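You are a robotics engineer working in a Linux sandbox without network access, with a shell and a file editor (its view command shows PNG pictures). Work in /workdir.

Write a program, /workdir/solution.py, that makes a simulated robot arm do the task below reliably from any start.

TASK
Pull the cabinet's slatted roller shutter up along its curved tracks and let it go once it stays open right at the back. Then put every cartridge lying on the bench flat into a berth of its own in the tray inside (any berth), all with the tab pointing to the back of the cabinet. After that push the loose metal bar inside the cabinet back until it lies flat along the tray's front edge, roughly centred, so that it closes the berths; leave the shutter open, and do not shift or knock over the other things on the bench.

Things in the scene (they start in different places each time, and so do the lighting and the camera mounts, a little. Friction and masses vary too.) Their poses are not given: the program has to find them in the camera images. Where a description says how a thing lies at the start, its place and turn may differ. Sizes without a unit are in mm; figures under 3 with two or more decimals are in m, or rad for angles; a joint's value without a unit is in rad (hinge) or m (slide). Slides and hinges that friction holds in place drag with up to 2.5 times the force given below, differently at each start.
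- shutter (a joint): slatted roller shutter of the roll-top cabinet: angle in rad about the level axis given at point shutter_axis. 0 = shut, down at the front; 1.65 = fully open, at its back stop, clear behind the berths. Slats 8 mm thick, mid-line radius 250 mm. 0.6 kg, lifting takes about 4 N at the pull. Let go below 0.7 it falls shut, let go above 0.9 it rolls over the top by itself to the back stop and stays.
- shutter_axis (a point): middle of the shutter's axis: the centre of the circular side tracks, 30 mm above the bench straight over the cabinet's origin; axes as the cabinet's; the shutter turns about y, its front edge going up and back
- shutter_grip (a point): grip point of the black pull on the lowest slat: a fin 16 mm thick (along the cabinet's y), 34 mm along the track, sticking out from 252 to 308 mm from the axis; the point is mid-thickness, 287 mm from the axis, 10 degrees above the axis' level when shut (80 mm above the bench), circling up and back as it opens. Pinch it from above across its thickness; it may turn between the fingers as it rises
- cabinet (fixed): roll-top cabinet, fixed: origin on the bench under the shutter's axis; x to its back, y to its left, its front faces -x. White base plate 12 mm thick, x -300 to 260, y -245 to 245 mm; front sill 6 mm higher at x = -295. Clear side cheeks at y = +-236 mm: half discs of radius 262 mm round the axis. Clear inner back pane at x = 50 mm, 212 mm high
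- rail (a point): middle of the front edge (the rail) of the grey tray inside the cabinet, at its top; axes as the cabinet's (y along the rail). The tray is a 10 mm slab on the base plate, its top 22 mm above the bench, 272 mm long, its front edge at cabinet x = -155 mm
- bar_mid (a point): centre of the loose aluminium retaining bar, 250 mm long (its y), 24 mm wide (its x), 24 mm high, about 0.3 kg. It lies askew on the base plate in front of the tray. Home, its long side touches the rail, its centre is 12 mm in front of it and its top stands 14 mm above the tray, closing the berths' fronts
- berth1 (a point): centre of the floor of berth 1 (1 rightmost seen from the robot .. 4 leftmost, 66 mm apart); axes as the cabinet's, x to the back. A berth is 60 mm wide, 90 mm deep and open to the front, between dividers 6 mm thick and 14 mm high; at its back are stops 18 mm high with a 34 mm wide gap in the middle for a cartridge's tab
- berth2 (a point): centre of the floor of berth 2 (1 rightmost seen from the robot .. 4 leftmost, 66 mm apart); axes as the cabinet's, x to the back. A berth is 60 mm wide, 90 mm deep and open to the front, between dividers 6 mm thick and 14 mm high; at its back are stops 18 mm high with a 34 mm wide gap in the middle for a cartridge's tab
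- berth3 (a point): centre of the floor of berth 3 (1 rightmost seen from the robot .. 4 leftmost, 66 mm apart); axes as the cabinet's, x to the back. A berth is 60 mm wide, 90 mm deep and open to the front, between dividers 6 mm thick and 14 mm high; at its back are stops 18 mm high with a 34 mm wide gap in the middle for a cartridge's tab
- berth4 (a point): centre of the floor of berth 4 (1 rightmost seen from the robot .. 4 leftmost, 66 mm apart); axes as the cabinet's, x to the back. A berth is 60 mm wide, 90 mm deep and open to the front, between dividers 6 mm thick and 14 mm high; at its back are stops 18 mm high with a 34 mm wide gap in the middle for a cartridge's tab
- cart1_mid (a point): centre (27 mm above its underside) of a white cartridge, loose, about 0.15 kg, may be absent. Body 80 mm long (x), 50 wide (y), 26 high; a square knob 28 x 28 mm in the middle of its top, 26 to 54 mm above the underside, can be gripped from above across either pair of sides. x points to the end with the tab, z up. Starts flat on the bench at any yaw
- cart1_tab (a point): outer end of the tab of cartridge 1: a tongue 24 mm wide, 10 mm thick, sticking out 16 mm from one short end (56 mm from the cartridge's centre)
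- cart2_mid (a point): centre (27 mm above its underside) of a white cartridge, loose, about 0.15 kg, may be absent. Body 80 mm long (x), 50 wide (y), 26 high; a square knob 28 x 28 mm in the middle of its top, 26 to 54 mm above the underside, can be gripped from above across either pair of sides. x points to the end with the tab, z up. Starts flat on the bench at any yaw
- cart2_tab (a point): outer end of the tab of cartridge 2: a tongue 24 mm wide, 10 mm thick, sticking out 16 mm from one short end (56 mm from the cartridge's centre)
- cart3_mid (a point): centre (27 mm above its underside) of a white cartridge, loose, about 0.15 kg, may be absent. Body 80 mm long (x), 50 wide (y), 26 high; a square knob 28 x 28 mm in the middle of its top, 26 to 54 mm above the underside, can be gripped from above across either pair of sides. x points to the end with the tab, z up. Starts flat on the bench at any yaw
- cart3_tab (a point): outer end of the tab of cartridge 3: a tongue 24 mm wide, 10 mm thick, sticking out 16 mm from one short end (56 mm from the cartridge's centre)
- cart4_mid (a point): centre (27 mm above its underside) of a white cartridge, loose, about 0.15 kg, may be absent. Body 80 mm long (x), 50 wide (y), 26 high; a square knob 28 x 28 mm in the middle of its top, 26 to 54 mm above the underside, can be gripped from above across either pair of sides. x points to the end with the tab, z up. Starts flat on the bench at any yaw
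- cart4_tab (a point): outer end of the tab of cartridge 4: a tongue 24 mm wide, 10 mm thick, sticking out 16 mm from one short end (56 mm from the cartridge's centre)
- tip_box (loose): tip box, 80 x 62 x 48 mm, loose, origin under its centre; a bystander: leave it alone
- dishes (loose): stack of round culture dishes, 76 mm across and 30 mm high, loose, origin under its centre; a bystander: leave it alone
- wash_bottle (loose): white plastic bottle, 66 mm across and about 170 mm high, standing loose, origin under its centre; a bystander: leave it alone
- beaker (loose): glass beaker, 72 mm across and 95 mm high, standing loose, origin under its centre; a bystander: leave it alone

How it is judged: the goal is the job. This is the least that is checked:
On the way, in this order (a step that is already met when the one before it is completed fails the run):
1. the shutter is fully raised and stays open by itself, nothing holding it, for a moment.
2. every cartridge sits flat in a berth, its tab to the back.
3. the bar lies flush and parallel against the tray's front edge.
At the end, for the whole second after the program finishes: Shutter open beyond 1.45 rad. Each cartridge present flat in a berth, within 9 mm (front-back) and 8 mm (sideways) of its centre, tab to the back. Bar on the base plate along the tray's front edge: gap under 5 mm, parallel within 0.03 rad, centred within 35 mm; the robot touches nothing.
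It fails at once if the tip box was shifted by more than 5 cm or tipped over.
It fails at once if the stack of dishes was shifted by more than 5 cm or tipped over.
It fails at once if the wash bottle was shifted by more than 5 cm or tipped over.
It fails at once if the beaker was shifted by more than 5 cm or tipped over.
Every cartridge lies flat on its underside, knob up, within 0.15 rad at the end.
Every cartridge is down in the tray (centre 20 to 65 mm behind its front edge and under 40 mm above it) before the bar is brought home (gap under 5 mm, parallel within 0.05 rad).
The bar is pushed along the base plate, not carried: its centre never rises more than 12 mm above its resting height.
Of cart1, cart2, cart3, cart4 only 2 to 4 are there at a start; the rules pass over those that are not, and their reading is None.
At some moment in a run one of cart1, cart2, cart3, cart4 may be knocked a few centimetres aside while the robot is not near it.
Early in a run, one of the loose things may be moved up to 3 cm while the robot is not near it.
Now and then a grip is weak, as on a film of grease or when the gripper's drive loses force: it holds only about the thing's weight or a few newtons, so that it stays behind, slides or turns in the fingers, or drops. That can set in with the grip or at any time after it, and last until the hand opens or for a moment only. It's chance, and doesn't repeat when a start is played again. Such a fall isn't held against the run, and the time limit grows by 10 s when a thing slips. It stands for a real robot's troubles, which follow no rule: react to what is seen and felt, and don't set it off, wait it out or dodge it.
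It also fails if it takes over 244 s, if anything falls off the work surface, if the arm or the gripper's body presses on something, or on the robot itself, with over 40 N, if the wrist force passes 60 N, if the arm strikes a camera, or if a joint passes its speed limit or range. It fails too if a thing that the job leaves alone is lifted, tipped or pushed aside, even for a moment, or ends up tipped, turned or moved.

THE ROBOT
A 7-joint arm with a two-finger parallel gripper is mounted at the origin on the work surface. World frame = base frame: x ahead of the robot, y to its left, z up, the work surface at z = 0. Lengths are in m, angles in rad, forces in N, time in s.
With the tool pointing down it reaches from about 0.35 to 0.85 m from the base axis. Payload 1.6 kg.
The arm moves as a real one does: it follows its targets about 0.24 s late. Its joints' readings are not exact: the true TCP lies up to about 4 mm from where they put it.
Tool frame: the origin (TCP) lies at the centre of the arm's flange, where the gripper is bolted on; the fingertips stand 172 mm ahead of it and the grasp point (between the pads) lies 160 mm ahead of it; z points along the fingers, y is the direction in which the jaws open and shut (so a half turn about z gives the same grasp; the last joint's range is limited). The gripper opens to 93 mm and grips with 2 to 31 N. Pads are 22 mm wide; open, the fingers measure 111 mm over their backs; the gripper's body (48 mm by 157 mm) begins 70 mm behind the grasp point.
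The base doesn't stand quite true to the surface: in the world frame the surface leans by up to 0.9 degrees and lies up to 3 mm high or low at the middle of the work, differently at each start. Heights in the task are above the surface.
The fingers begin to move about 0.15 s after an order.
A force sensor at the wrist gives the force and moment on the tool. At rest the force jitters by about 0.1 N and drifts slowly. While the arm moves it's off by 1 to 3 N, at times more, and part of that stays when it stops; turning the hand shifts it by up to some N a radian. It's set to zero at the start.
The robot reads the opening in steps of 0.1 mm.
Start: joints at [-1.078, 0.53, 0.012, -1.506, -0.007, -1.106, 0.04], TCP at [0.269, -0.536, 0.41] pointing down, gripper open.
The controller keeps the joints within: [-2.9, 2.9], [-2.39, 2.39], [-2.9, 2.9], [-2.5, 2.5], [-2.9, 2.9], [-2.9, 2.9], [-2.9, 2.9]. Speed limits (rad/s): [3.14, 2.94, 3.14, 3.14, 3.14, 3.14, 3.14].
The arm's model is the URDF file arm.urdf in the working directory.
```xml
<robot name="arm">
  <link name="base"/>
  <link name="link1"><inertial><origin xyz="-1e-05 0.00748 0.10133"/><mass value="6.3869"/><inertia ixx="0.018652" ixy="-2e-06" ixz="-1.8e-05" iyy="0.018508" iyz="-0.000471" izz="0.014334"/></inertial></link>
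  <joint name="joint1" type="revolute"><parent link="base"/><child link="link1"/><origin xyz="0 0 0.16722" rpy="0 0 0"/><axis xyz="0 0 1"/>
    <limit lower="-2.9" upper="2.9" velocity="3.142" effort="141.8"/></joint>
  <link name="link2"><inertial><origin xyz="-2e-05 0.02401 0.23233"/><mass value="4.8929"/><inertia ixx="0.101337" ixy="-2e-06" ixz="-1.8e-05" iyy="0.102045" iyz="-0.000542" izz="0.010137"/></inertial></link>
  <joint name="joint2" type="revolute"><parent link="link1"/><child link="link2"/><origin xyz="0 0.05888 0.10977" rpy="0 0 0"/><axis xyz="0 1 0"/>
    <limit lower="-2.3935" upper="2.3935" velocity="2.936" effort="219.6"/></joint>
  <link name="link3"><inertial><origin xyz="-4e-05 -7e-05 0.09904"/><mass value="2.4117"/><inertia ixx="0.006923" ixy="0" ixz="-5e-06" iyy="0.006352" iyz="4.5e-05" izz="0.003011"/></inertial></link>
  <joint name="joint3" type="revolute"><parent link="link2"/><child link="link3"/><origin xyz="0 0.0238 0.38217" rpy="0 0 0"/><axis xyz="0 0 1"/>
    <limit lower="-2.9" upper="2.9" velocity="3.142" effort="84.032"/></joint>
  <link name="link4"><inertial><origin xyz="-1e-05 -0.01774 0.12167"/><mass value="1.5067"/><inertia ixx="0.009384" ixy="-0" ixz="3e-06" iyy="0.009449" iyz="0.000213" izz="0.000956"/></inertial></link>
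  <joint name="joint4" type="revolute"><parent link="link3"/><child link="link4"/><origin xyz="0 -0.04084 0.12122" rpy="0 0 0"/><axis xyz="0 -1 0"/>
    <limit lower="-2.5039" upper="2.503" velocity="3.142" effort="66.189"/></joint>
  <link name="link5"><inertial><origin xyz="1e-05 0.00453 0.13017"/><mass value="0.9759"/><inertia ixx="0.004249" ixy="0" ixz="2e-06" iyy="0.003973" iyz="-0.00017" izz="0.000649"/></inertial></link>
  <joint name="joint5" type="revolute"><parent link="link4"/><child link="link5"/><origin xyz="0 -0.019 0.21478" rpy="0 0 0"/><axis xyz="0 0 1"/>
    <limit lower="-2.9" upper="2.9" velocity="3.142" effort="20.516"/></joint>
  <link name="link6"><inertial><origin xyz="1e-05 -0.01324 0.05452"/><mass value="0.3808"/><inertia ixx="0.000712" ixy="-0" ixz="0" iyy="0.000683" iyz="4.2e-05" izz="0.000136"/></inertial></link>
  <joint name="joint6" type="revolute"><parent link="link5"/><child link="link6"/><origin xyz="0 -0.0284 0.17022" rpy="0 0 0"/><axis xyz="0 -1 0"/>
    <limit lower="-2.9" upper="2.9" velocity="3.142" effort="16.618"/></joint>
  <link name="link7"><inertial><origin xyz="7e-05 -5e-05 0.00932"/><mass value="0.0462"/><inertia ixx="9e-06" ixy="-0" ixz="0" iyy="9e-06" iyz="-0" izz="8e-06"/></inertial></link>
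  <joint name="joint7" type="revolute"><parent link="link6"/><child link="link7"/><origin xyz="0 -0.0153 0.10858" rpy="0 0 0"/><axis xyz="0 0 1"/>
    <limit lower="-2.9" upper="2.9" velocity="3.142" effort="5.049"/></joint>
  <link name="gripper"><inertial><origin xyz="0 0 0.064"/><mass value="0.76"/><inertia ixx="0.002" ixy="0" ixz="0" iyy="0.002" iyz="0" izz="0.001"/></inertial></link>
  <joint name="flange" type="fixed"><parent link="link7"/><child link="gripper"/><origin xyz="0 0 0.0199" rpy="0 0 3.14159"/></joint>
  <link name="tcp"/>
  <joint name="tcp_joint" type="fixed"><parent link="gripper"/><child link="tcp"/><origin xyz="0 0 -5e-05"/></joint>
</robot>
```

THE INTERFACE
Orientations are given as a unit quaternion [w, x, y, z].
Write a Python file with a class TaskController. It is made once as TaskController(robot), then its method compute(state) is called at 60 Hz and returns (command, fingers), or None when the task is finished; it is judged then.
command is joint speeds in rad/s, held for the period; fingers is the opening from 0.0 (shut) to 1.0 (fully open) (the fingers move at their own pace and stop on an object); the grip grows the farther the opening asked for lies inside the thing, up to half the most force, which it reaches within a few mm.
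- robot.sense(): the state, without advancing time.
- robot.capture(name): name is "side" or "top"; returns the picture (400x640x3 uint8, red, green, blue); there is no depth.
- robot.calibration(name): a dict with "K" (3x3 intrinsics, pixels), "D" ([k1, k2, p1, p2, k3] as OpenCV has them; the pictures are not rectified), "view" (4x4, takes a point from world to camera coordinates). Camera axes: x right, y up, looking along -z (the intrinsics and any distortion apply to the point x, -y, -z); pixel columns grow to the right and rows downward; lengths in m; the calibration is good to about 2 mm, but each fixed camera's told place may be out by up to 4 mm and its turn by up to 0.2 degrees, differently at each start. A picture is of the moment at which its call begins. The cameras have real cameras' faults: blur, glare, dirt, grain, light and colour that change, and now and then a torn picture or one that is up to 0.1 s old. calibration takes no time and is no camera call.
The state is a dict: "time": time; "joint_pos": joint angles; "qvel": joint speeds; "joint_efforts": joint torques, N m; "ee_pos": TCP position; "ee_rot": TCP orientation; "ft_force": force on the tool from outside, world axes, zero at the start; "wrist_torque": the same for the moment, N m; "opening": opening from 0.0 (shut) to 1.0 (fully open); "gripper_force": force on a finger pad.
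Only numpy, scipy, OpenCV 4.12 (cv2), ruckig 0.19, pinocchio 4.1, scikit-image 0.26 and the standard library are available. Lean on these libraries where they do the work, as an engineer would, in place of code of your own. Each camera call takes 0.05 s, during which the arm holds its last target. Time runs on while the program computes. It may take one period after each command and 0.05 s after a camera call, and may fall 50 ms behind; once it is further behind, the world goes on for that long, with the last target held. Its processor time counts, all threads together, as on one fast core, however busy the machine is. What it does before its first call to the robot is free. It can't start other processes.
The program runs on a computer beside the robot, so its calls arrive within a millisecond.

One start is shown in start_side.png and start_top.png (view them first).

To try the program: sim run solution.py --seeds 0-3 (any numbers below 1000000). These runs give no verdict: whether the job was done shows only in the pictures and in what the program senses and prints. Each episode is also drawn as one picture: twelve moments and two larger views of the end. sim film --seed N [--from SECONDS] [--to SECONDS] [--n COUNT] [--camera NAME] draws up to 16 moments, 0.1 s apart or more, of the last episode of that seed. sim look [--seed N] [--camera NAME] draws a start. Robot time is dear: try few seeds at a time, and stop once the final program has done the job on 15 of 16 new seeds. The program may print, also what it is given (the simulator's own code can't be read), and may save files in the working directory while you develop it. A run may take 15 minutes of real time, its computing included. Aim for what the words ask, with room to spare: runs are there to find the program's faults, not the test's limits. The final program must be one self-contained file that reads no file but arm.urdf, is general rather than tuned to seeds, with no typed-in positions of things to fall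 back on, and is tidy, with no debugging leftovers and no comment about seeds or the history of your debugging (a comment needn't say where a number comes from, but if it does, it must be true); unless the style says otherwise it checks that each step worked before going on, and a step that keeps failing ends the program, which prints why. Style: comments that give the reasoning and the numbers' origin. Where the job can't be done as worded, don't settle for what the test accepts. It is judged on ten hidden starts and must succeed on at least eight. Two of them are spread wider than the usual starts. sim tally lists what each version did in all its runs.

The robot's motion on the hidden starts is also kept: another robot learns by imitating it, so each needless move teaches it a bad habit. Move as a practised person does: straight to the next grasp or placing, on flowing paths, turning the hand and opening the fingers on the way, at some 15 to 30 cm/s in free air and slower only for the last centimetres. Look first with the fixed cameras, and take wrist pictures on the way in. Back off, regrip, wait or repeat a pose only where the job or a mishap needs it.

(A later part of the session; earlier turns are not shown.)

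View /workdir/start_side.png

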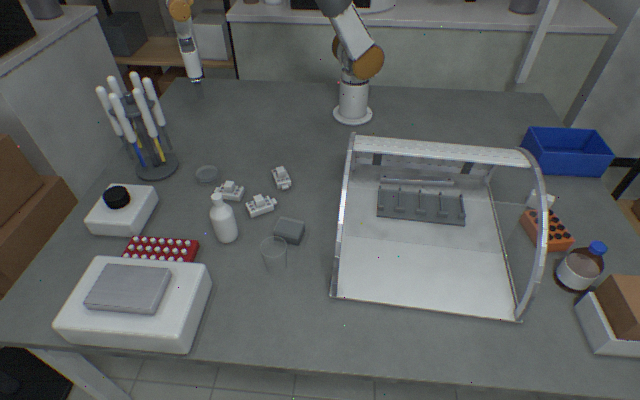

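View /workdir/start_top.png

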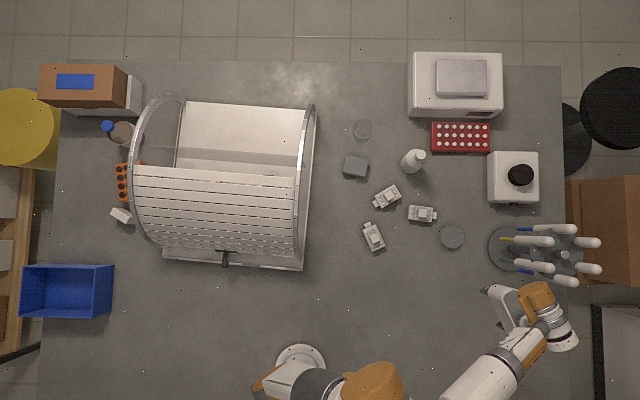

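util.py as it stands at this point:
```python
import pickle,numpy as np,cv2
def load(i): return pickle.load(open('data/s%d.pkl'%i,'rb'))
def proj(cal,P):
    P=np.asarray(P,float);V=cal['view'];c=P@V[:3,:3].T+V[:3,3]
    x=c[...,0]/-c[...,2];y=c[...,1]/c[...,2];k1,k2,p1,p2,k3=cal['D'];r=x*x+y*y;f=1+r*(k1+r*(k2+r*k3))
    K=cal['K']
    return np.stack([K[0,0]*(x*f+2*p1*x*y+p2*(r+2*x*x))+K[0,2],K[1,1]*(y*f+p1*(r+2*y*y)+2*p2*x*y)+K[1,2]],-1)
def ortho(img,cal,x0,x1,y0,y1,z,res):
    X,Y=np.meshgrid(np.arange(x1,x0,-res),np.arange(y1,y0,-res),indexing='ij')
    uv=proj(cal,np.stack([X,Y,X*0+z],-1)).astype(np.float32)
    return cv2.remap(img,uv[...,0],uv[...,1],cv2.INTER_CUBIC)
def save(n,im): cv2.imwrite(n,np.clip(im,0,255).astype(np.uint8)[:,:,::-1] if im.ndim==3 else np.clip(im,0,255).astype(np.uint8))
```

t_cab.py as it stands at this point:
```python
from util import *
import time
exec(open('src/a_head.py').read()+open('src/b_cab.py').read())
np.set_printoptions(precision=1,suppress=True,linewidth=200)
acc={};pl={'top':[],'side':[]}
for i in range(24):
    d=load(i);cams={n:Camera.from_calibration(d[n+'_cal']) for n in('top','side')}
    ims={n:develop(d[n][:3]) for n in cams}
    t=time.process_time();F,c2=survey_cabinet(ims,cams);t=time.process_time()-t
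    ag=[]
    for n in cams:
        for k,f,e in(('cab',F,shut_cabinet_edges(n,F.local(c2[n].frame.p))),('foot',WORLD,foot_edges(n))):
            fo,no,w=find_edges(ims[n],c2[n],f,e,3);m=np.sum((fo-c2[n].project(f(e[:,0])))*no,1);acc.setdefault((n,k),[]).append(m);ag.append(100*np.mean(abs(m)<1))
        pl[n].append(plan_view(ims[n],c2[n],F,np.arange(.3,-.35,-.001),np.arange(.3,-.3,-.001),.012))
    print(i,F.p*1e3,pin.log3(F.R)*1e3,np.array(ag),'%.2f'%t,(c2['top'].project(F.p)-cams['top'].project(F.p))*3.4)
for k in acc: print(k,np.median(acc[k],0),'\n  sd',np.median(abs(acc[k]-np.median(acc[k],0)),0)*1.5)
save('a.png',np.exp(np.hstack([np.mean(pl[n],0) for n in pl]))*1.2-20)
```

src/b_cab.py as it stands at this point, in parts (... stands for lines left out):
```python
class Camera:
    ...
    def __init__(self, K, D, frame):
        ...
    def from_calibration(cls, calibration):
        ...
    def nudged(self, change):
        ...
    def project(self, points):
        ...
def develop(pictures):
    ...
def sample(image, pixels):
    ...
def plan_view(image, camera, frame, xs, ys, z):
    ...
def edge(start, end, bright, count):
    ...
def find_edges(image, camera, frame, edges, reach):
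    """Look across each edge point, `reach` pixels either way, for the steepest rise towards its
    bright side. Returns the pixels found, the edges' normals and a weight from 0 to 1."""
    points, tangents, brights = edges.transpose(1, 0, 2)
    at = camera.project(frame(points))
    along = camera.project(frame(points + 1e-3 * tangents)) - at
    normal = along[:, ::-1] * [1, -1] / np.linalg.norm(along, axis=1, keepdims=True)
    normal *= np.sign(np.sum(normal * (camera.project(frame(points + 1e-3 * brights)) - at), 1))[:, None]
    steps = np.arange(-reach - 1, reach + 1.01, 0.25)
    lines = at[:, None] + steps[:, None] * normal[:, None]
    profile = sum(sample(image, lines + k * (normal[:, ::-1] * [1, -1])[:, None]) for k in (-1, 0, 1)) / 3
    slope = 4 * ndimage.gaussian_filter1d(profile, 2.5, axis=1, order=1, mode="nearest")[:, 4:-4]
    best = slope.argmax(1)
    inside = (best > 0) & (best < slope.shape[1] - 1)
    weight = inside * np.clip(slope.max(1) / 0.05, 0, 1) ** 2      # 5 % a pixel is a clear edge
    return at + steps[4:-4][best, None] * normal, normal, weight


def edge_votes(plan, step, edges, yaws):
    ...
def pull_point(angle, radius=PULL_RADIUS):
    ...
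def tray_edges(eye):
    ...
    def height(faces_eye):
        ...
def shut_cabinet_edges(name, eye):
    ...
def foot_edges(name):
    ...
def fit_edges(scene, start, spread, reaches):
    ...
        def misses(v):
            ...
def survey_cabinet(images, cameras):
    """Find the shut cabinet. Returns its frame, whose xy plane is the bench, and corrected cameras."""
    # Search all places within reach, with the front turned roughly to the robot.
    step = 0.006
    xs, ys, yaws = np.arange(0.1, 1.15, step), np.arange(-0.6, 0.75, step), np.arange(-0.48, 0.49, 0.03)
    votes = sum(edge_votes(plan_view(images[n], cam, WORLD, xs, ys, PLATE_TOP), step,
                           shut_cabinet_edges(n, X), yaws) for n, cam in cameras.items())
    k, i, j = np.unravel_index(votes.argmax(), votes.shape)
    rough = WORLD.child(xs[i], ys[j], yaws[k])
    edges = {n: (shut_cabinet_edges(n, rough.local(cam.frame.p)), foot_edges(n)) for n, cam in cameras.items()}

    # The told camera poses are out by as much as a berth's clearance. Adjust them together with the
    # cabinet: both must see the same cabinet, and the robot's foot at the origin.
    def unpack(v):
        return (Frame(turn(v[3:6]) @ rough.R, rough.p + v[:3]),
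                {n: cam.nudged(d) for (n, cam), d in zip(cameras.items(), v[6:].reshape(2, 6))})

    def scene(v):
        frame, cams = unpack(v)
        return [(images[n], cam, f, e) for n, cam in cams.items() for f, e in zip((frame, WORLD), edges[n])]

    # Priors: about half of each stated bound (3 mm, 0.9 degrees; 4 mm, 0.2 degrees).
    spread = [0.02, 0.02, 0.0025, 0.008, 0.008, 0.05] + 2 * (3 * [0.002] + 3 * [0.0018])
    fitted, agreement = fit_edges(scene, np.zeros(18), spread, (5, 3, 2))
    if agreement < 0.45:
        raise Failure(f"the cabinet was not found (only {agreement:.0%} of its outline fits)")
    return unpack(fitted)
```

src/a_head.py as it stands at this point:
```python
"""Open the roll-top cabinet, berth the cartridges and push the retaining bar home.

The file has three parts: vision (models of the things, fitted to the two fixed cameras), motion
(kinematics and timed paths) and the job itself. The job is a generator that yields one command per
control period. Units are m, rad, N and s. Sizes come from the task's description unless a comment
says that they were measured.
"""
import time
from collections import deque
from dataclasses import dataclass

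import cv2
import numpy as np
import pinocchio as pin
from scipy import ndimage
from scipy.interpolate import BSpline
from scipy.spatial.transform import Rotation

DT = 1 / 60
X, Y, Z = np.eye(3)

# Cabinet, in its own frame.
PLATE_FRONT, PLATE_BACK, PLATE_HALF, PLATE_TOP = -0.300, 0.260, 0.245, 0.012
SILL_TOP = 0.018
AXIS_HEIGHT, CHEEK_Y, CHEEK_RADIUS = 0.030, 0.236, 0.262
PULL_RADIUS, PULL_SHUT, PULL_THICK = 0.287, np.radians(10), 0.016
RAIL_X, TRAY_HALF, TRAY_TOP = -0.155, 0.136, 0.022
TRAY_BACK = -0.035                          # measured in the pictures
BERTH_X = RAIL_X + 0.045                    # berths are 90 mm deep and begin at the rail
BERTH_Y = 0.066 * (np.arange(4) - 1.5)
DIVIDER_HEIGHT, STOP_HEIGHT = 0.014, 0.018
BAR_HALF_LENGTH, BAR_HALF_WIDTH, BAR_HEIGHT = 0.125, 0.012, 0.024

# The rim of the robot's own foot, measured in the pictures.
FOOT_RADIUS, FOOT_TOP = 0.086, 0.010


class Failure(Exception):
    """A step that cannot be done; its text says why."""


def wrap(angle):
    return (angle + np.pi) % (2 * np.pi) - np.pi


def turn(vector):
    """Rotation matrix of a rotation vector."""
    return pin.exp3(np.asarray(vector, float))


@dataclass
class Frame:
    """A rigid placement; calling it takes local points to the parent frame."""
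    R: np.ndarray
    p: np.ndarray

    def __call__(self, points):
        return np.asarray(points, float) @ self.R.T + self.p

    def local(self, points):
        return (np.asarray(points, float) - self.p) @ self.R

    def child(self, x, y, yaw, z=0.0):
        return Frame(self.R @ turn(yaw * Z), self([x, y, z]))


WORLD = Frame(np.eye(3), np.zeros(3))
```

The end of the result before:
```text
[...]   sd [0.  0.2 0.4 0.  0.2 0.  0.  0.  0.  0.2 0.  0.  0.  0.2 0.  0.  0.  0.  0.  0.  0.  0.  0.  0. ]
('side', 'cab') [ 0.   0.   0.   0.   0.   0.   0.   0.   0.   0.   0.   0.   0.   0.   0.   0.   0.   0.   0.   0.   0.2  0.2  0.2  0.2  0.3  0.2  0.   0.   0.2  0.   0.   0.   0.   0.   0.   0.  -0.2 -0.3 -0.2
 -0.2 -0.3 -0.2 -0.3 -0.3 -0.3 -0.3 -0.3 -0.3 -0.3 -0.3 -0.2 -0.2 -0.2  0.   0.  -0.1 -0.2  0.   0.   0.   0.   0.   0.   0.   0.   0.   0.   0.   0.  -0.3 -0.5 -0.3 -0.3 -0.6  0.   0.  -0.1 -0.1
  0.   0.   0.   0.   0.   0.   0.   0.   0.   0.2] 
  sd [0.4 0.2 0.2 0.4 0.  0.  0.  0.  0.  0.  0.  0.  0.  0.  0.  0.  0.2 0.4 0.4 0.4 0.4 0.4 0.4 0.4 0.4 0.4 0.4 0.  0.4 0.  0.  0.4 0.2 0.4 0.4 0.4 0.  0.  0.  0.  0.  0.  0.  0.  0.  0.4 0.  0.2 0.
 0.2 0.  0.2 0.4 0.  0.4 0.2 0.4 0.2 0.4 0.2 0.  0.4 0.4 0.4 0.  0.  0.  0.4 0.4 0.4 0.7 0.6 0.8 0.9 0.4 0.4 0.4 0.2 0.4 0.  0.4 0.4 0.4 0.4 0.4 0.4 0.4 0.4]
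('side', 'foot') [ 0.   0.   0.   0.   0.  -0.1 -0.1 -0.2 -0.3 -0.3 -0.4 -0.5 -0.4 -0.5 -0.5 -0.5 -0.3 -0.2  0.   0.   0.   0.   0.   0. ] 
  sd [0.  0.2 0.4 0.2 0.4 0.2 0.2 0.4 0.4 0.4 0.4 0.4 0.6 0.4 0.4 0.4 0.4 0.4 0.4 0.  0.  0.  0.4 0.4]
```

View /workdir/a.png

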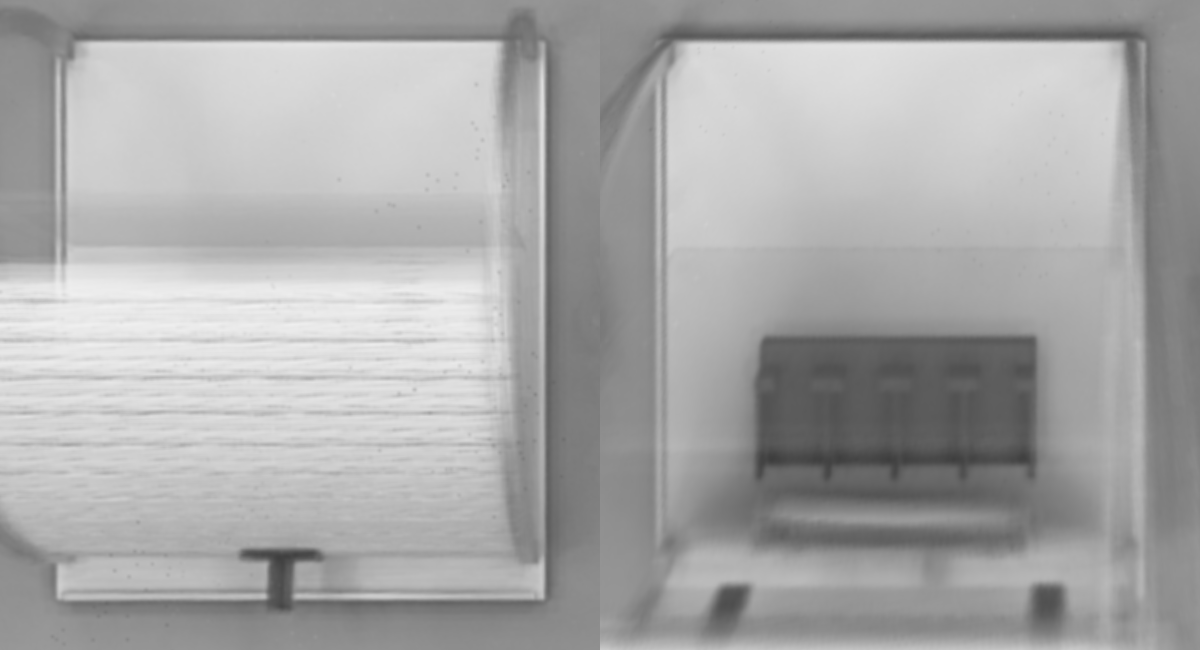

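```bash
cd /workdir; python3 - <<'E'
s=open('src/b_cab.py').read()
s=s.replace("    best = slope.argmax(1)\n","    best = np.argmax(slope * (1 - 0.5 * (steps[4:-4] / reach) ** 2), 1)    # of two like edges, the nearer\n")
s=s.replace("(5, 3, 2))","(3, 2, 1.5))")
open('src/b_cab.py','w').write(s)
s=open('src/a_head.py').read()
s=s.replace("# The rim of","""# Cartridge, in a frame under the middle of its body; boxes are (low corner, high corner).
BODY = np.array([[-0.040, -0.025, 0.000], [0.040, 0.025, 0.026]])
KNOB = np.array([[-0.014, -0.014, 0.026], [0.014, 0.014, 0.054]])
TAB = np.array([[0.040, -0.012, 0.004], [0.056, 0.012, 0.014]])    # its height is measured in the pictures
WELLS = [(x, y) for x in (-0.027, 0.027) for y in (-0.014, 0, 0.014)]   # dark spots on top, likewise
WELL_RADIUS = 0.005
KNOB_WIDTH = 0.028

# The rim of""")
open('src/a_head.py','w').write(s)
E
cat > src/c_cart.py <<'E'

def box_faces(box):
    """The six faces of a box as (axis, sign, corners)."""
    faces = []
    for axis in range(3):
        for end, sign in enumerate((-1, 1)):
            pick = np.roll([[end, 0, 0], [end, 0, 1], [end, 1, 1], [end, 1, 0]], axis, 1)
            faces.append((axis, sign, box[pick, [0, 1, 2]]))
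    return faces


class Solid:
    """A thing made of a main box and boxes set on its +x or +z face, with dark spots on that +z face.
    It is drawn as four layers (faces across x, y and z, and spots) whose brightness is left open,
    since the light is not known."""
    FINE = 4        # subpixels to the pixel

    def __init__(self, boxes, spots, spot_radius):
        self.boxes = boxes
        self.corners = np.array([[c for _, _, c in box_faces(b)] for b in boxes])
        ring = spot_radius * np.array([turn(a * Z) @ X for a in np.arange(8) * np.pi / 4])
        self.spots = np.array([ring + [x, y, boxes[0][1, 2]] for x, y in spots])

    def draw(self, camera, frame, origin, size):
        eye = frame.local(camera.frame.p)
        points = np.concatenate([self.corners.reshape(-1, 3), self.spots.reshape(-1, 3)])
        fine = np.rint(((camera.project(frame(points)) - origin + 0.5) * self.FINE - 0.5) * 16).astype(np.int32)
        corners, spots = np.split(fine, [24 * len(self.boxes)])
        corners = corners.reshape(-1, 3, 2, 4, 2)
        canvas = np.zeros((size[1] * self.FINE, size[0] * self.FINE, 4), np.uint8)
        # A box hides the main one if the eye is beyond the face that it stands on.
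        top = self.boxes[0][1]
        depth = [0] + [np.sign(eye - top)[b[0] >= top][0] for b in self.boxes[1:]]
        for k in np.argsort(depth, kind="stable"):
            for axis in range(3):
                low, high = self.boxes[k][:, axis]
                if not low < eye[axis] < high:
                    colour = [255 * (axis == layer) for layer in range(4)]
                    cv2.fillConvexPoly(canvas, corners[k, axis, int(eye[axis] > low)], colour, shift=4)
            if k == 0 and eye[2] > top[2]:
                cv2.fillPoly(canvas, spots.reshape(-1, 8, 2), (0, 0, 255, 255), shift=4)
        layers = cv2.resize(canvas, tuple(size), interpolation=cv2.INTER_AREA).astype(np.float32) / 255
        return cv2.GaussianBlur(layers, (0, 0), 0.7)


CARTRIDGE = Solid([BODY, TAB, KNOB], WELLS, WELL_RADIUS)


class Patch:
    """The pixels on and closely round a solid, for comparison with its drawing."""

    def __init__(self, image, camera, solid, frame):
        self.camera, self.solid = camera, solid
        outline = camera.project(frame(solid.corners.reshape(-1, 3)))
        self.origin = np.floor(outline.min(0)).astype(int) - 5
        self.size = np.ceil(outline.max(0)).astype(int) + 6 - self.origin
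        mask = np.zeros(self.size[::-1], np.uint8)
        cv2.fillConvexPoly(mask, cv2.convexHull(np.rint(outline - self.origin).astype(np.int32)), 1)
        self.mask = cv2.dilate(mask, cv2.getStructuringElement(cv2.MORPH_ELLIPSE, (7, 7))) > 0
        pixels = cv2.getRectSubPix(image, tuple(self.size), tuple(self.origin + (self.size - 1) / 2))
        rows, cols = np.nonzero(self.mask)
        self.shade = np.linalg.qr(np.stack([np.ones(len(rows)), rows, cols], 1))[0]
        self.values = self.level(cv2.GaussianBlur(pixels, (0, 0), 0.6)[self.mask])

    def level(self, values):
        """Take out the mean and an even slope of the light."""
        return values - self.shade @ (self.shade.T @ values)

    def compare(self, frame):
        """Residual, scaled so that its square is the share left unexplained, and the layers' brightness."""
        A = self.level(self.solid.draw(self.camera, frame, self.origin, self.size)[self.mask])
        gain = np.linalg.solve(A.T @ A + 0.3 * np.eye(4), A.T @ self.values)
        return (A @ gain - self.values) / (np.linalg.norm(self.values) + 1e-6), gain

    def likeness(self, frame):
        """Share of the patch that a white solid explains; none if its upper face would be dark."""
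        residual, gain = self.compare(frame)
        return (1 - residual @ residual) * (gain[np.abs(frame.R[2]).argmax()] > 0.03)


def slid(frame, change):
    """A frame moved in the world by (x, y, yaw) or (x, y, yaw, z)."""
    return Frame(turn(change[2] * Z) @ frame.R, frame.p + [change[0], change[1], sum(change[3:])])


def fit_solid(views, solid, frame, rounds=4):
    """Slide and turn a solid until its drawing matches the (image, camera) views; two views also give
    its height. Returns the frame and its likeness in each view."""
    probe = np.array([0.001, 0.001, 0.025, 0.001])[:2 + len(views)]
    for _ in range(rounds):
        patches = [Patch(image, camera, solid, frame) for image, camera in views]

        def residual(f):
            return np.concatenate([p.compare(f)[0] for p in patches])

        r = residual(frame)
        J = np.stack([residual(slid(frame, d)) - residual(slid(frame, -d)) for d in np.diag(probe)], 1) / 2
        step = np.clip(-np.linalg.solve(J.T @ J + 1e-4 * np.eye(len(probe)), J.T @ r), -4, 4)
        frame = slid(frame, step * probe)
        if np.abs(step).max() < 0.3:
            break
    return frame, [p.likeness(frame) for p in patches]


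def cartridge_candidates(image, camera, bench, xs, ys, count):
    """The likeliest places of flat cartridges, by correlating a plan view with the outline."""
    step = xs[1] - xs[0]
    plan = plan_view(cv2.GaussianBlur(image, (0, 0), 0.7), camera, bench, xs, ys, BODY[1, 2])
    half = int(0.062 / step)
    gx, gy = np.mgrid[-half:half + 1, -half:half + 1] * step
    yaws = np.arange(24) * np.pi / 12
    scores = []
    for yaw in yaws:
        x, y = gx * np.cos(yaw) + gy * np.sin(yaw), gy * np.cos(yaw) - gx * np.sin(yaw)
        inset = [np.minimum.reduce([x - b[0, 0], b[1, 0] - x, y - b[0, 1], b[1, 1] - y]) for b in (BODY, TAB)]
        shape = sum(np.clip(d / step + 0.5, 0, 1) for d in inset)
        for wx, wy in WELLS:
            shape -= 0.5 * np.clip((WELL_RADIUS - np.hypot(x - wx, y - wy)) / step + 0.5, 0, 1)
        scores.append(cv2.matchTemplate(plan, shape.astype(np.float32), cv2.TM_CCOEFF_NORMED))
    best = np.max(scores, 0)
    peaks = np.argwhere((best == ndimage.maximum_filter(best, int(0.04 / step))) & (best > 0.3))
    peaks = sorted(map(tuple, peaks), key=lambda ij: -best[ij])[:count]
    return [(bench.child(xs[i + half], ys[j + half], yaws[np.argmax([s[i, j] for s in scores])]), best[i,j]) for i, j in peaks]

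E
cat > t_cart.py <<'E'
from util import *
exec(''.join(open('src/'+f).read() for f in('a_head.py','b_cab.py','c_cart.py')))
cv2.setNumThreads(1)
np.set_printoptions(precision=2,suppress=True,linewidth=200)
av=[];tiles=[];good=[]
for i in range(24):
    d=load(i);cams={n:Camera.from_calibration(d[n+'_cal']) for n in('top','side')}
    ims={n:develop(d[n][:3]) for n in cams}
    F,c=survey_cabinet(ims,cams)
    B=F.child(*F.local([0,0,0])[:2],-pin.log3(F.R)[2])
    t=time.process_time()
    cs=cartridge_candidates(ims['top'],c['top'],B,np.arange(.15,.9,.004),np.arange(-.65,F.p[1]-.2,.004),9)
    t1=time.process_time();out=[]
    for f,s in cs:
        V=[(ims[n],c[n]) for n in c]
        r=[fit_solid(V[:1],CARTRIDGE,f)]; r.append(fit_solid(V[:1],CARTRIDGE,r[0][0].child(0,0,np.pi)));r.sort(key=lambda a:-a[1][0])
        g,l=fit_solid(V,CARTRIDGE,r[0][0])
        out.append('%.2f:%.2f/%.2f s%.2f z%.0f'%(s,r[0][1][0],r[1][1][0],l[1],1e3*(g.p-f.p)[2]))
        if r[0][1][0]>.55:
            good.append((V,r[0][0],g,l));av.append(plan_view(ims['top'],c['top'],r[0][0],np.arange(.07,-.07,-.0002),np.arange(.05,-.05,-.0002),.026))
    print(i,'%.2f %.2f'%(t1-t,time.process_time()-t1),' | '.join(out))
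save('a.png',np.exp(np.mean(av,0))*1.3-40)
for z in(0,.004,.008,.012,.016):
    S=Solid([BODY,TAB+[0,0,z-.004],KNOB],WELLS,WELL_RADIUS)
    print(z,np.mean([fit_solid(V,S,g)[1] for V,f,g,l in good if l[1]>.5],0))
E
OMP_NUM_THREADS=1 python3 t_cart.py
```

View /workdir/a.png

```text
0 0.03 0.77 0.83:0.82/0.60 s0.25 z1 | 0.81:0.67/0.66 s0.00 z2 | 0.73:0.81/0.56 s0.23 z-9 | 0.67:0.71/0.51 s0.72 z-6 | 0.66:0.41/0.34 s0.15 z-4 | 0.49:0.00/0.00 s0.00 z-1 | 0.42:0.00/0.00 s0.00 z5 | 0.41:0.27/0.25 s0.00 z-9 | 0.41:0.30/0.27 s0.14 z-0
1 0.03 0.86 0.84:0.84/0.61 s0.74 z-1 | 0.83:0.70/0.63 s0.00 z-9 | 0.76:0.78/0.54 s0.68 z-3 | 0.76:0.76/0.53 s0.35 z-0 | 0.68:0.00/0.00 s0.00 z-8 | 0.66:0.56/0.00 s0.00 z-5 | 0.57:0.58/0.53 s0.36 z0 | 0.49:0.28/0.23 s0.00 z2 | 0.47:0.51/0.36 s0.00 z-2
2 0.03 0.70 0.82:0.72/0.71 s0.00 z0 | 0.79:0.78/0.55 s0.83 z-2 | 0.69:0.75/0.45 s0.70 z-2 | 0.59:0.00/0.00 s0.00 z-2 | 0.58:0.00/0.00 s0.00 z2 | 0.58:0.75/0.58 s0.81 z-4 | 0.49:0.31/0.00 s0.00 z0 | 0.48:0.30/0.21 s0.00 z-1 | 0.45:0.59/0.56 s0.36 z0
3 0.03 0.72 0.75:0.77/0.51 s0.59 z-3 | 0.71:0.64/0.59 s0.11 z-3 | 0.66:0.77/0.52 s0.50 z-4 | 0.59:0.39/0.38 s0.47 z-4 | 0.54:0.00/0.00 s0.00 z-10 | 0.54:0.00/0.00 s0.00 z-3 | 0.50:0.00/0.00 s0.19 z11 | 0.49:0.49/0.49 s0.00 z8 | 0.48:0.58/0.51 s0.26 z2
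4 0.03 0.71 0.78:0.82/0.57 s0.86 z-1 | 0.78:0.75/0.49 s0.83 z-2 | 0.74:0.83/0.58 s0.83 z-3 | 0.74:0.63/0.57 s0.00 z-3 | 0.70:0.70/0.41 s0.80 z-3 | 0.67:0.47/0.42 s0.00 z-5 | 0.62:0.00/0.00 s0.00 z8 | 0.57:0.48/0.43 s0.00 z-1 | 0.57:0.35/0.29 s0.00 z1
5 0.03 0.73 0.83:0.69/0.64 s0.00 z1 | 0.77:0.79/0.55 s0.59 z-6 | 0.64:0.70/0.41 s0.56 z-6 | 0.59:0.00/0.00 s0.00 z-3 | 0.58:0.00/0.00 s0.00 z-2 | 0.57:0.33/0.29 s0.23 z-13 | 0.54:0.00/0.00 s0.38 z4 | 0.52:0.52/0.39 s0.42 z-2 | 0.51:0.28/0.21 s0.36 z-4
6 0.03 0.85 0.83:0.78/0.52 s0.86 z-2 | 0.77:0.73/0.55 s0.66 z-0 | 0.72:0.74/0.53 s0.65 z-3 | 0.71:0.58/0.53 s0.06 z-5 | 0.65:0.73/0.55 s0.72 z-0 | 0.61:0.38/0.32 s0.00 z4 | 0.57:0.00/0.00 s0.00 z-0 | 0.57:0.28/0.19 s0.00 z-8 | 0.47:0.00/0.00 s0.00 z1
7 0.04 0.60 0.62:0.00/0.00 s0.00 z3 | 0.62:0.45/0.41 s0.09 z-6 | 0.61:0.70/0.49 s0.80 z-4 | 0.58:0.67/0.48 s0.78 z-1 | 0.52:0.00/0.00 s0.00 z-14 | 0.47:0.00/0.00 s0.00 z1 | 0.47:0.00/0.00 s0.00 z12 | 0.45:0.00/0.00 s0.00 z-2 | 0.45:0.00/0.00 s0.00 z-8
8 0.03 0.56 0.71:0.78/0.55 s0.79 z0 | 0.68:0.40/0.38 s0.00 z6 | 0.66:0.51/0.47 s0.00 z7 | 0.63:0.50/0.47 s0.00 z-11 | 0.57:0.14/0.00 s0.12 z-5 | 0.56:0.51/0.42 s0.15 z-1 | 0.53:0.00/0.00 s0.00 z-0 | 0.52:0.17/0.15 s0.17 z5 | 0.52:0.69/0.48 s0.66 z-1
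9 0.03 0.79 0.76:0.77/0.59 s0.67 z-4 | 0.75:0.76/0.44 s0.66 z-3 | 0.69:0.60/0.59 s0.00 z0 | 0.68:0.70/0.46 s0.76 z-3 | 0.68:0.43/0.36 s0.28 z-0 | 0.57:0.63/0.45 s0.65 z-4 | 0.52:0.00/0.00 s0.20 z12 | 0.49:0.36/0.33 s0.15 z8 | 0.48:0.42/0.41 s0.31 z0
10 0.03 0.68 0.73:0.79/0.59 s0.47 z4 | 0.71:0.61/0.60 s0.00 z-9 | 0.70:0.75/0.47 s0.64 z0 | 0.66:0.76/0.48 s0.71 z6 | 0.58:0.00/0.00 s0.00 z-11 | 0.49:0.00/0.00 s0.00 z-1 | 0.46:0.46/0.43 s0.00 z0 | 0.44:0.47/0.35 s0.00 z8 | 0.41:0.00/0.00 s0.00 z1
11 0.03 0.79 0.76:0.58/0.58 s0.00 z-5 | 0.73:0.64/0.57 s0.00 z0 | 0.69:0.62/0.59 s0.11 z-2 | 0.66:0.46/0.41 s0.00 z-2 | 0.60:0.74/0.31 s0.73 z0 | 0.60:0.41/0.36 s0.11 z-2 | 0.59:0.00/0.00 s0.00 z4 | 0.59:0.42/0.41 s0.29 z-7 | 0.59:0.71/0.61 s0.40 z7
12 0.03 0.63 0.63:0.73/0.29 s0.50 z0 | 0.59:0.00/0.00 s0.00 z1 | 0.52:0.40/0.35 s0.28 z-3 | 0.52:0.62/0.45 s0.61 z-0 | 0.49:0.66/0.53 s0.46 z-1 | 0.48:0.54/0.35 s0.30 z-7 | 0.48:0.47/0.29 s0.00 z5 | 0.45:0.29/0.27 s0.00 z-1 | 0.45:0.00/0.00 s0.00 z9
13 0.03 0.78 0.78:0.66/0.66 s0.00 z-7 | 0.72:0.78/0.60 s0.69 z-3 | 0.68:0.69/0.41 s0.44 z-5 | 0.63:0.64/0.45 s0.61 z-2 | 0.62:0.71/0.46 s0.56 z-2 | 0.57:0.49/0.44 s0.59 z-2 | 0.53:0.00/0.00 s0.00 z-7 | 0.52:0.00/0.00 s0.00 z-7 | 0.48:0.00/0.00 s0.00 z3
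14 0.03 0.65 0.68:0.68/0.38 s0.79 z2 | 0.65:0.61/0.61 s0.00 z1 | 0.62:0.50/0.49 s0.00 z-2 | 0.62:0.78/0.44 s0.72 z-1 | 0.58:0.43/0.42 s0.00 z2 | 0.53:0.55/0.51 s0.00 z-7 | 0.53:0.00/0.00 s0.00 z-13 | 0.51:0.58/0.53 s0.20 z4 | 0.48:0.26/0.26 s0.00 z-1
15 0.02 0.64 0.66:0.71/0.48 s0.67 z-5 | 0.66:0.76/0.52 s0.73 z-3 | 0.66:0.42/0.41 s0.00 z-5 | 0.64:0.00/0.00 s0.00 z0 | 0.61:0.77/0.57 s0.70 z-3 | 0.55:0.00/0.00 s0.00 z-3 | 0.52:0.24/0.16 s0.20 z8 | 0.50:0.42/0.41 s0.00 z1 | 0.49:0.55/0.47 s0.03 z5
16 0.03 0.72 0.59:0.39/0.39 s0.13 z4 | 0.58:0.70/0.43 s0.60 z-3 | 0.58:0.67/0.44 s0.64 z-2 | 0.55:0.40/0.00 s0.00 z2 | 0.54:0.73/0.56 s0.50 z0 | 0.53:0.17/0.00 s0.20 z2 | 0.52:0.40/0.35 s0.05 z-9 | 0.50:0.62/0.47 s0.05 z-1 | 0.47:0.30/0.26 s0.30 z10
17 0.03 0.85 0.72:0.73/0.47 s0.44 z2 | 0.68:0.57/0.53 s0.00 z-1 | 0.68:0.69/0.44 s0.67 z1 | 0.62:0.62/0.46 s0.26 z5 | 0.62:0.68/0.51 s0.62 z-2 | 0.62:0.22/0.00 s0.31 z-8 | 0.60:0.47/0.35 s0.40 z-3 | 0.52:0.00/0.00 s0.00 z6 | 0.49:0.00/0.00 s0.15 z-8
18 0.03 0.77 0.83:0.83/0.58 s0.80 z-3 | 0.79:0.79/0.57 s0.75 z-3 | 0.78:0.62/0.56 s0.00 z-3 | 0.77:0.75/0.50 s0.64 z-1 | 0.77:0.82/0.61 s0.71 z-1 | 0.65:0.56/0.51 s0.40 z9 | 0.63:0.34/0.32 s0.26 z-3 | 0.48:0.49/0.48 s0.24 z6 | 0.48:0.35/0.25 s0.00 z-0
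19 0.03 0.76 0.66:0.78/0.60 s0.65 z-3 | 0.62:0.76/0.58 s0.59 z-2 | 0.51:0.30/0.25 s0.00 z5 | 0.48:0.61/0.59 s0.20 z-0 | 0.48:0.50/0.37 s0.10 z-5 | 0.45:0.00/0.00 s0.00 z-8 | 0.45:0.00/0.00 s0.00 z-9 | 0.44:0.47/0.42 s0.04 z-6 | 0.43:0.34/0.29 s0.00 z-5
20 0.03 0.56 0.70:0.44/0.42 s0.00 z-5 | 0.69:0.51/0.50 s0.00 z1 | 0.66:0.35/0.32 s0.00 z-2 | 0.63:0.49/0.43 s0.15 z-7 | 0.63:0.73/0.38 s0.67 z-1 | 0.62:0.69/0.56 s0.81 z-0 | 0.60:0.34/0.31 s0.00 z-3 | 0.60:0.52/0.40 s0.16 z-2 | 0.54:0.55/0.54 s0.00 z-3
21 0.02 0.60 0.63:0.70/0.49 s0.61 z0 | 0.61:0.48/0.47 s0.00 z-1 | 0.59:0.00/0.00 s0.00 z-4 | 0.57:0.48/0.47 s0.27 z2 | 0.54:0.00/0.00 s0.00 z-8 | 0.53:0.40/0.37 s0.34 z1 | 0.52:0.62/0.41 s0.69 z-0 | 0.49:0.00/0.00 s0.00 z-9 | 0.47:0.59/0.40 s0.69 z-0
22 0.03 0.87 0.79:0.76/0.59 s0.79 z2 | 0.73:0.57/0.56 s0.09 z-6 | 0.72:0.72/0.54 s0.76 z0 | 0.70:0.82/0.49 s0.81 z0 | 0.69:0.80/0.49 s0.81 z-1 | 0.66:0.63/0.55 s0.41 z-4 | 0.60:0.36/0.00 s0.13 z1 | 0.57:0.50/0.50 s0.05 z-0 | 0.57:0.60/0.60 s0.42 z3
23 0.03 0.75 0.67:0.72/0.39 s0.74 z-1 | 0.63:0.67/0.51 s0.85 z-1 | 0.62:0.77/0.59 s0.79 z-1 | 0.58:0.74/0.35 s0.74 z-2 | 0.54:0.00/0.00 s0.00 z-8 | 0.54:0.48/0.42 s0.00 z8 | 0.54:0.24/0.21 s0.00 z-1 | 0.53:0.00/0.00 s0.00 z2 | 0.49:0.38/0.34 s0.00 z6
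0 [0.72 0.68]
0.004 [0.73 0.71]
0.008 [0.73 0.72]
0.012 [0.73 0.71]
0.016 [0.73 0.69]
```

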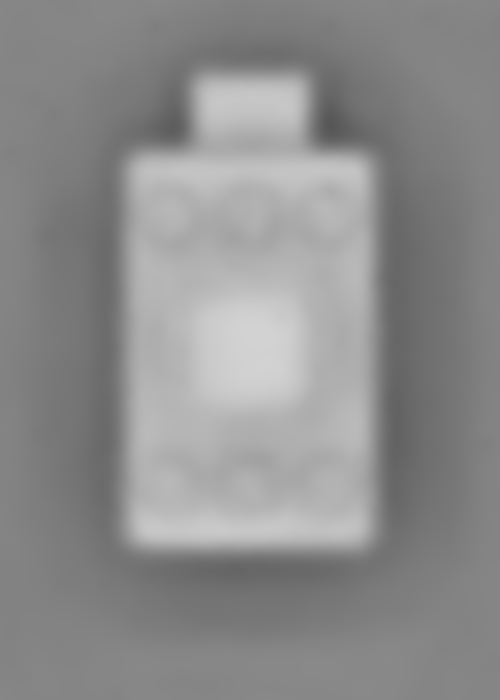

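```bash
cd /workdir; python3 - <<'E'
s=open('src/a_head.py').read()
s=s.replace("0.004], [0.056, 0.012, 0.014]","0.008], [0.056, 0.012, 0.018]").replace("(-0.014, 0, 0.014)","(-0.015, 0, 0.015)").replace("WELL_RADIUS = 0.005","WELL_RADIUS = 0.006")
open('src/a_head.py','w').write(s)
s=open('src/c_cart.py').read()
a=s.index("        rows, cols = np.nonzero");b=s.index("    def compare")
s=s[:a]+'''        self.values = self.detail(cv2.GaussianBlur(pixels, (0, 0), 0.7))

    def detail(self, values):
        """Take out what is broader than a few pixels: soft shadows and glare."""
        return (values - cv2.GaussianBlur(values, (11, 11), 2.5))[self.mask]

'''+s[b:]
s=s.replace("self.level(self.solid.draw(self.camera, frame, self.origin, self.size)[self.mask])","self.detail(self.solid.draw(self.camera, frame, self.origin, self.size))").replace("0.3 * np.eye(4)","0.1 * np.eye(4)").replace("FINE = 4 ","FINE = 3 ")
s=s[:s.index("def cartridge_candidates")]+'''CARTRIDGE_OUTLINE = np.concatenate(
    [edge([-0.034, side * 0.025, 0], [0.034, side * 0.025, 0], -side * Y, 9) for side in (-1, 1)]
    + [edge([0.046, side * 0.012, 0], [0.052, side * 0.012, 0], -side * Y, 2) for side in (-1, 1)]
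    + [edge([-0.040, -0.019, 0], [-0.040, 0.019, 0], X, 6), edge([0.040, -0.019, 0], [0.040, 0.019, 0], -X, 2),
       edge([0.056, -0.007, 0], [0.056, 0.007, 0], -X, 3)])


def cartridge_candidates(image, camera, bench, xs, ys, count):
    """The likeliest places of flat cartridges, going by their outline in a plan view."""
    step, yaws = xs[1] - xs[0], np.arange(30) * np.pi / 15
    votes = edge_votes(plan_view(image, camera, bench, xs, ys, BODY[1, 2]), step, CARTRIDGE_OUTLINE, yaws)
    best = votes.max(0)
    peaks = np.argwhere((best == ndimage.maximum_filter(best, int(0.06 / step))) & (best > 0.35))
    peaks = sorted(map(tuple, peaks), key=lambda ij: -best[ij])[:count]
    return [(bench.child(xs[i], ys[j], yaws[votes[:, i, j].argmax()]), best[i,j]) for i, j in peaks]

'''
open('src/c_cart.py','w').write(s)
s=open('t_cart.py').read()
s=s.replace(".004),np",".003),np").replace(".004),9",".003),7").replace("print(i,","print(i,[4,3,3,4,4,2,4,2,3,4,3,3,3,4,2,3,3,4,4,2,3,3,4,4][i],").replace(" z%.0f'"," z%.0f'")
s=s[:s.index("for z in")]
open('t_cart.py','w').write(s)
E
OMP_NUM_THREADS=1 python3 t_cart.py
```

```text
0 4 0.04 0.49 0.99:0.70/0.38 s0.20 z0 | 0.96:0.55/0.27 s0.49 z-4 | 0.93:0.71/0.45 s0.24 z-5 | 0.90:0.64/0.33 s0.70 z-5 | 0.77:0.22/0.22 s0.00 z0 | 0.61:0.16/0.00 s0.04 z6 | 0.57:0.19/0.06 s0.00 z4
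1 3 0.05 0.61 0.96:0.74/0.42 s0.64 z-2 | 0.94:0.67/0.34 s0.63 z-2 | 0.93:0.62/0.28 s0.46 z-1 | 0.75:0.27/0.15 s0.00 z-4 | 0.68:0.19/0.18 s0.01 z1 | 0.59:0.19/0.11 s0.00 z-6 | 0.57:0.14/0.11 s0.11 z2
2 3 0.05 0.53 0.97:0.66/0.35 s0.62 z-3 | 0.96:0.66/0.37 s0.70 z-4 | 0.96:0.67/0.33 s0.52 z-3 | 0.73:0.24/0.22 s0.11 z2 | 0.67:0.00/0.00 s0.05 z3 | 0.66:0.26/0.18 s0.07 z3 | 0.55:0.38/0.37 s0.00 z-2
3 4 0.05 0.57 0.97:0.65/0.38 s0.55 z-3 | 0.92:0.71/0.38 s0.46 z-3 | 0.92:0.59/0.36 s0.49 z-5 | 0.89:0.62/0.31 s0.57 z-4 | 0.71:0.12/0.08 s0.06 z-2 | 0.66:0.20/0.19 s0.05 z6 | 0.58:0.21/0.17 s0.02 z2
4 4 0.05 0.57 0.98:0.60/0.23 s0.80 z-1 | 0.98:0.78/0.43 s0.76 z-3 | 0.97:0.68/0.36 s0.84 z-1 | 0.92:0.65/0.36 s0.77 z-3 | 0.67:0.17/0.10 s0.00 z-3 | 0.58:0.06/0.05 s0.00 z4 | 0.56:0.15/0.00 s0.07 z5
5 2 0.06 0.42 0.98:0.65/0.34 s0.37 z-5 | 0.89:0.54/0.17 s0.34 z-2 | 0.74:0.22/0.08 s0.00 z-2 | 0.59:0.22/0.21 s0.06 z6 | 0.54:0.00/0.00 s0.05 z1 | 0.52:0.42/0.30 s0.00 z1 | 0.52:0.25/0.10 s0.00 z-5
6 4 0.05 0.53 0.98:0.70/0.37 s0.73 z-2 | 0.97:0.64/0.35 s0.77 z-1 | 0.96:0.74/0.40 s0.65 z-2 | 0.88:0.54/0.24 s0.54 z-3 | 0.68:0.20/0.20 s0.00 z-2 | 0.68:0.20/0.05 s0.00 z-2 | 0.55:0.17/0.16 s0.00 z7
7 2 0.06 0.48 0.98:0.63/0.37 s0.60 z-2 | 0.97:0.59/0.29 s0.56 z-3 | 0.63:0.00/0.00 s0.02 z-3 | 0.60:0.08/0.00 s0.00 z-1 | 0.57:0.15/0.04 s0.12 z3 | 0.53:0.13/0.00 s0.00 z-0 | 0.52:0.22/0.12 s0.00 z6
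8 3 0.05 0.54 0.97:0.58/0.34 s0.57 z-1 | 0.95:0.68/0.40 s0.76 z-1 | 0.93:0.62/0.38 s0.61 z-1 | 0.69:0.20/0.18 s0.00 z-0 | 0.67:0.16/0.12 s0.00 z0 | 0.61:0.06/0.05 s0.21 z3 | 0.61:0.36/0.22 s0.05 z1
9 4 0.06 0.53 0.98:0.57/0.30 s0.55 z-3 | 0.97:0.66/0.33 s0.63 z-4 | 0.94:0.65/0.27 s0.55 z-2 | 0.92:0.66/0.23 s0.75 z-3 | 0.72:0.19/0.13 s0.05 z0 | 0.56:0.21/0.00 s0.05 z4 | 0.54:0.20/0.10 s0.00 z-3
10 3 0.05 0.50 0.98:0.66/0.33 s0.63 z6 | 0.98:0.69/0.34 s0.58 z4 | 0.95:0.67/0.30 s0.60 z0 | 0.74:0.19/0.16 s0.08 z5 | 0.71:0.17/0.16 s0.02 z-2 | 0.50:0.22/0.21 s0.00 z4 | 0.48:0.17/0.07 s0.00 z-2
11 3 0.06 0.57 0.93:0.61/0.31 s0.54 z0 | 0.90:0.69/0.31 s0.62 z-0 | 0.83:0.58/0.21 s0.61 z2 | 0.66:0.12/0.08 s0.00 z-4 | 0.61:0.19/0.08 s0.07 z3 | 0.59:0.14/0.13 s0.10 z1 | 0.58:0.20/0.16 s0.00 z-1
12 3 0.05 0.48 0.98:0.51/0.35 s0.44 z-0 | 0.97:0.56/0.29 s0.51 z-1 | 0.95:0.64/0.30 s0.45 z-0 | 0.56:0.00/0.00 s0.07 z-4 | 0.55:0.27/0.00 s0.00 z-1 | 0.55:0.09/0.07 s0.00 z1 | 0.55:0.13/0.13 s0.09 z-3
13 4 0.05 0.56 0.97:0.56/0.24 s0.62 z-3 | 0.96:0.63/0.27 s0.39 z-5 | 0.94:0.69/0.41 s0.60 z-3 | 0.92:0.61/0.33 s0.45 z-2 | 0.72:0.17/0.14 s0.00 z-5 | 0.60:0.13/0.00 s0.02 z-10 | 0.60:0.00/0.00 s0.00 z2
14 2 0.07 0.45 0.98:0.68/0.36 s0.63 z-2 | 0.93:0.61/0.30 s0.54 z0 | 0.65:0.24/0.12 s0.08 z5 | 0.65:0.23/0.16 s0.05 z-0 | 0.59:0.27/0.08 s0.09 z2 | 0.57:0.31/0.20 s0.01 z-0 | 0.56:0.16/0.09 s0.10 z2
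15 3 0.04 0.41 0.98:0.66/0.42 s0.63 z-2 | 0.95:0.68/0.45 s0.62 z-3 | 0.95:0.61/0.36 s0.61 z-4 | 0.66:0.16/0.10 s0.08 z3 | 0.66:0.09/0.00 s0.06 z3 | 0.60:0.28/0.18 s0.05 z1 | 0.58:0.26/0.15 s0.02 z1
16 3 0.04 0.50 0.98:0.65/0.46 s0.42 z0 | 0.93:0.60/0.36 s0.42 z-2 | 0.92:0.58/0.32 s0.54 z-2 | 0.62:0.31/0.15 s0.02 z3 | 0.60:0.48/0.35 s0.00 z-1 | 0.57:0.08/0.07 s0.07 z-2 | 0.55:0.00/0.00 s0.00 z0
17 4 0.06 0.61 0.96:0.64/0.34 s0.41 z1 | 0.92:0.60/0.35 s0.39 z-0 | 0.89:0.62/0.26 s0.40 z-0 | 0.87:0.60/0.33 s0.27 z2 | 0.73:0.23/0.15 s0.00 z1 | 0.63:0.20/0.14 s0.00 z-2 | 0.58:0.18/0.00 s0.00 z-0
18 4 0.06 0.55 0.97:0.69/0.39 s0.65 z-2 | 0.97:0.72/0.36 s0.61 z-1 | 0.97:0.72/0.38 s0.75 z-2 | 0.95:0.66/0.42 s0.58 z-2 | 0.68:0.21/0.16 s0.00 z-1 | 0.65:0.27/0.25 s0.00 z-3 | 0.62:0.18/0.15 s0.00 z-1
19 2 0.05 0.47 0.99:0.69/0.43 s0.62 z-3 | 0.98:0.63/0.44 s0.57 z-3 | 0.67:0.43/0.18 s0.05 z-3 | 0.61:0.00/0.00 s0.06 z2 | 0.59:0.23/0.23 s0.12 z4 | 0.57:0.10/0.09 s0.00 z6 | 0.56:0.00/0.00 s0.06 z2
20 3 0.05 0.46 0.97:0.54/0.31 s0.77 z-1 | 0.95:0.67/0.36 s0.79 z-1 | 0.93:0.59/0.36 s0.60 z0 | 0.66:0.09/0.06 s0.05 z-4 | 0.65:0.17/0.17 s0.00 z-5 | 0.63:0.14/0.00 s0.00 z-2 | 0.61:0.15/0.13 s0.00 z-0
21 3 0.05 0.39 0.96:0.55/0.27 s0.61 z-1 | 0.96:0.59/0.29 s0.43 z-0 | 0.94:0.53/0.30 s0.57 z-2 | 0.64:0.15/0.12 s0.00 z-5 | 0.63:0.17/0.00 s0.00 z-5 | 0.60:0.06/0.06 s0.00 z-3 | 0.59:0.23/0.22 s0.00 z-0
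22 4 0.06 0.49 0.98:0.70/0.28 s0.62 z-0 | 0.97:0.68/0.32 s0.61 z1 | 0.95:0.71/0.35 s0.62 z-2 | 0.92:0.58/0.22 s0.56 z1 | 0.72:0.21/0.20 s0.08 z3 | 0.67:0.09/0.09 s0.00 z3 | 0.65:0.16/0.14 s0.00 z-2
23 4 0.05 0.56 0.98:0.70/0.44 s0.65 z-1 | 0.97:0.64/0.37 s0.64 z-2 | 0.97:0.62/0.30 s0.57 z-1 | 0.96:0.65/0.39 s0.76 z-2 | 0.66:0.23/0.14 s0.07 z6 | 0.64:0.32/0.29 s0.08 z2 | 0.60:0.21/0.15 s0.07 z-3
```

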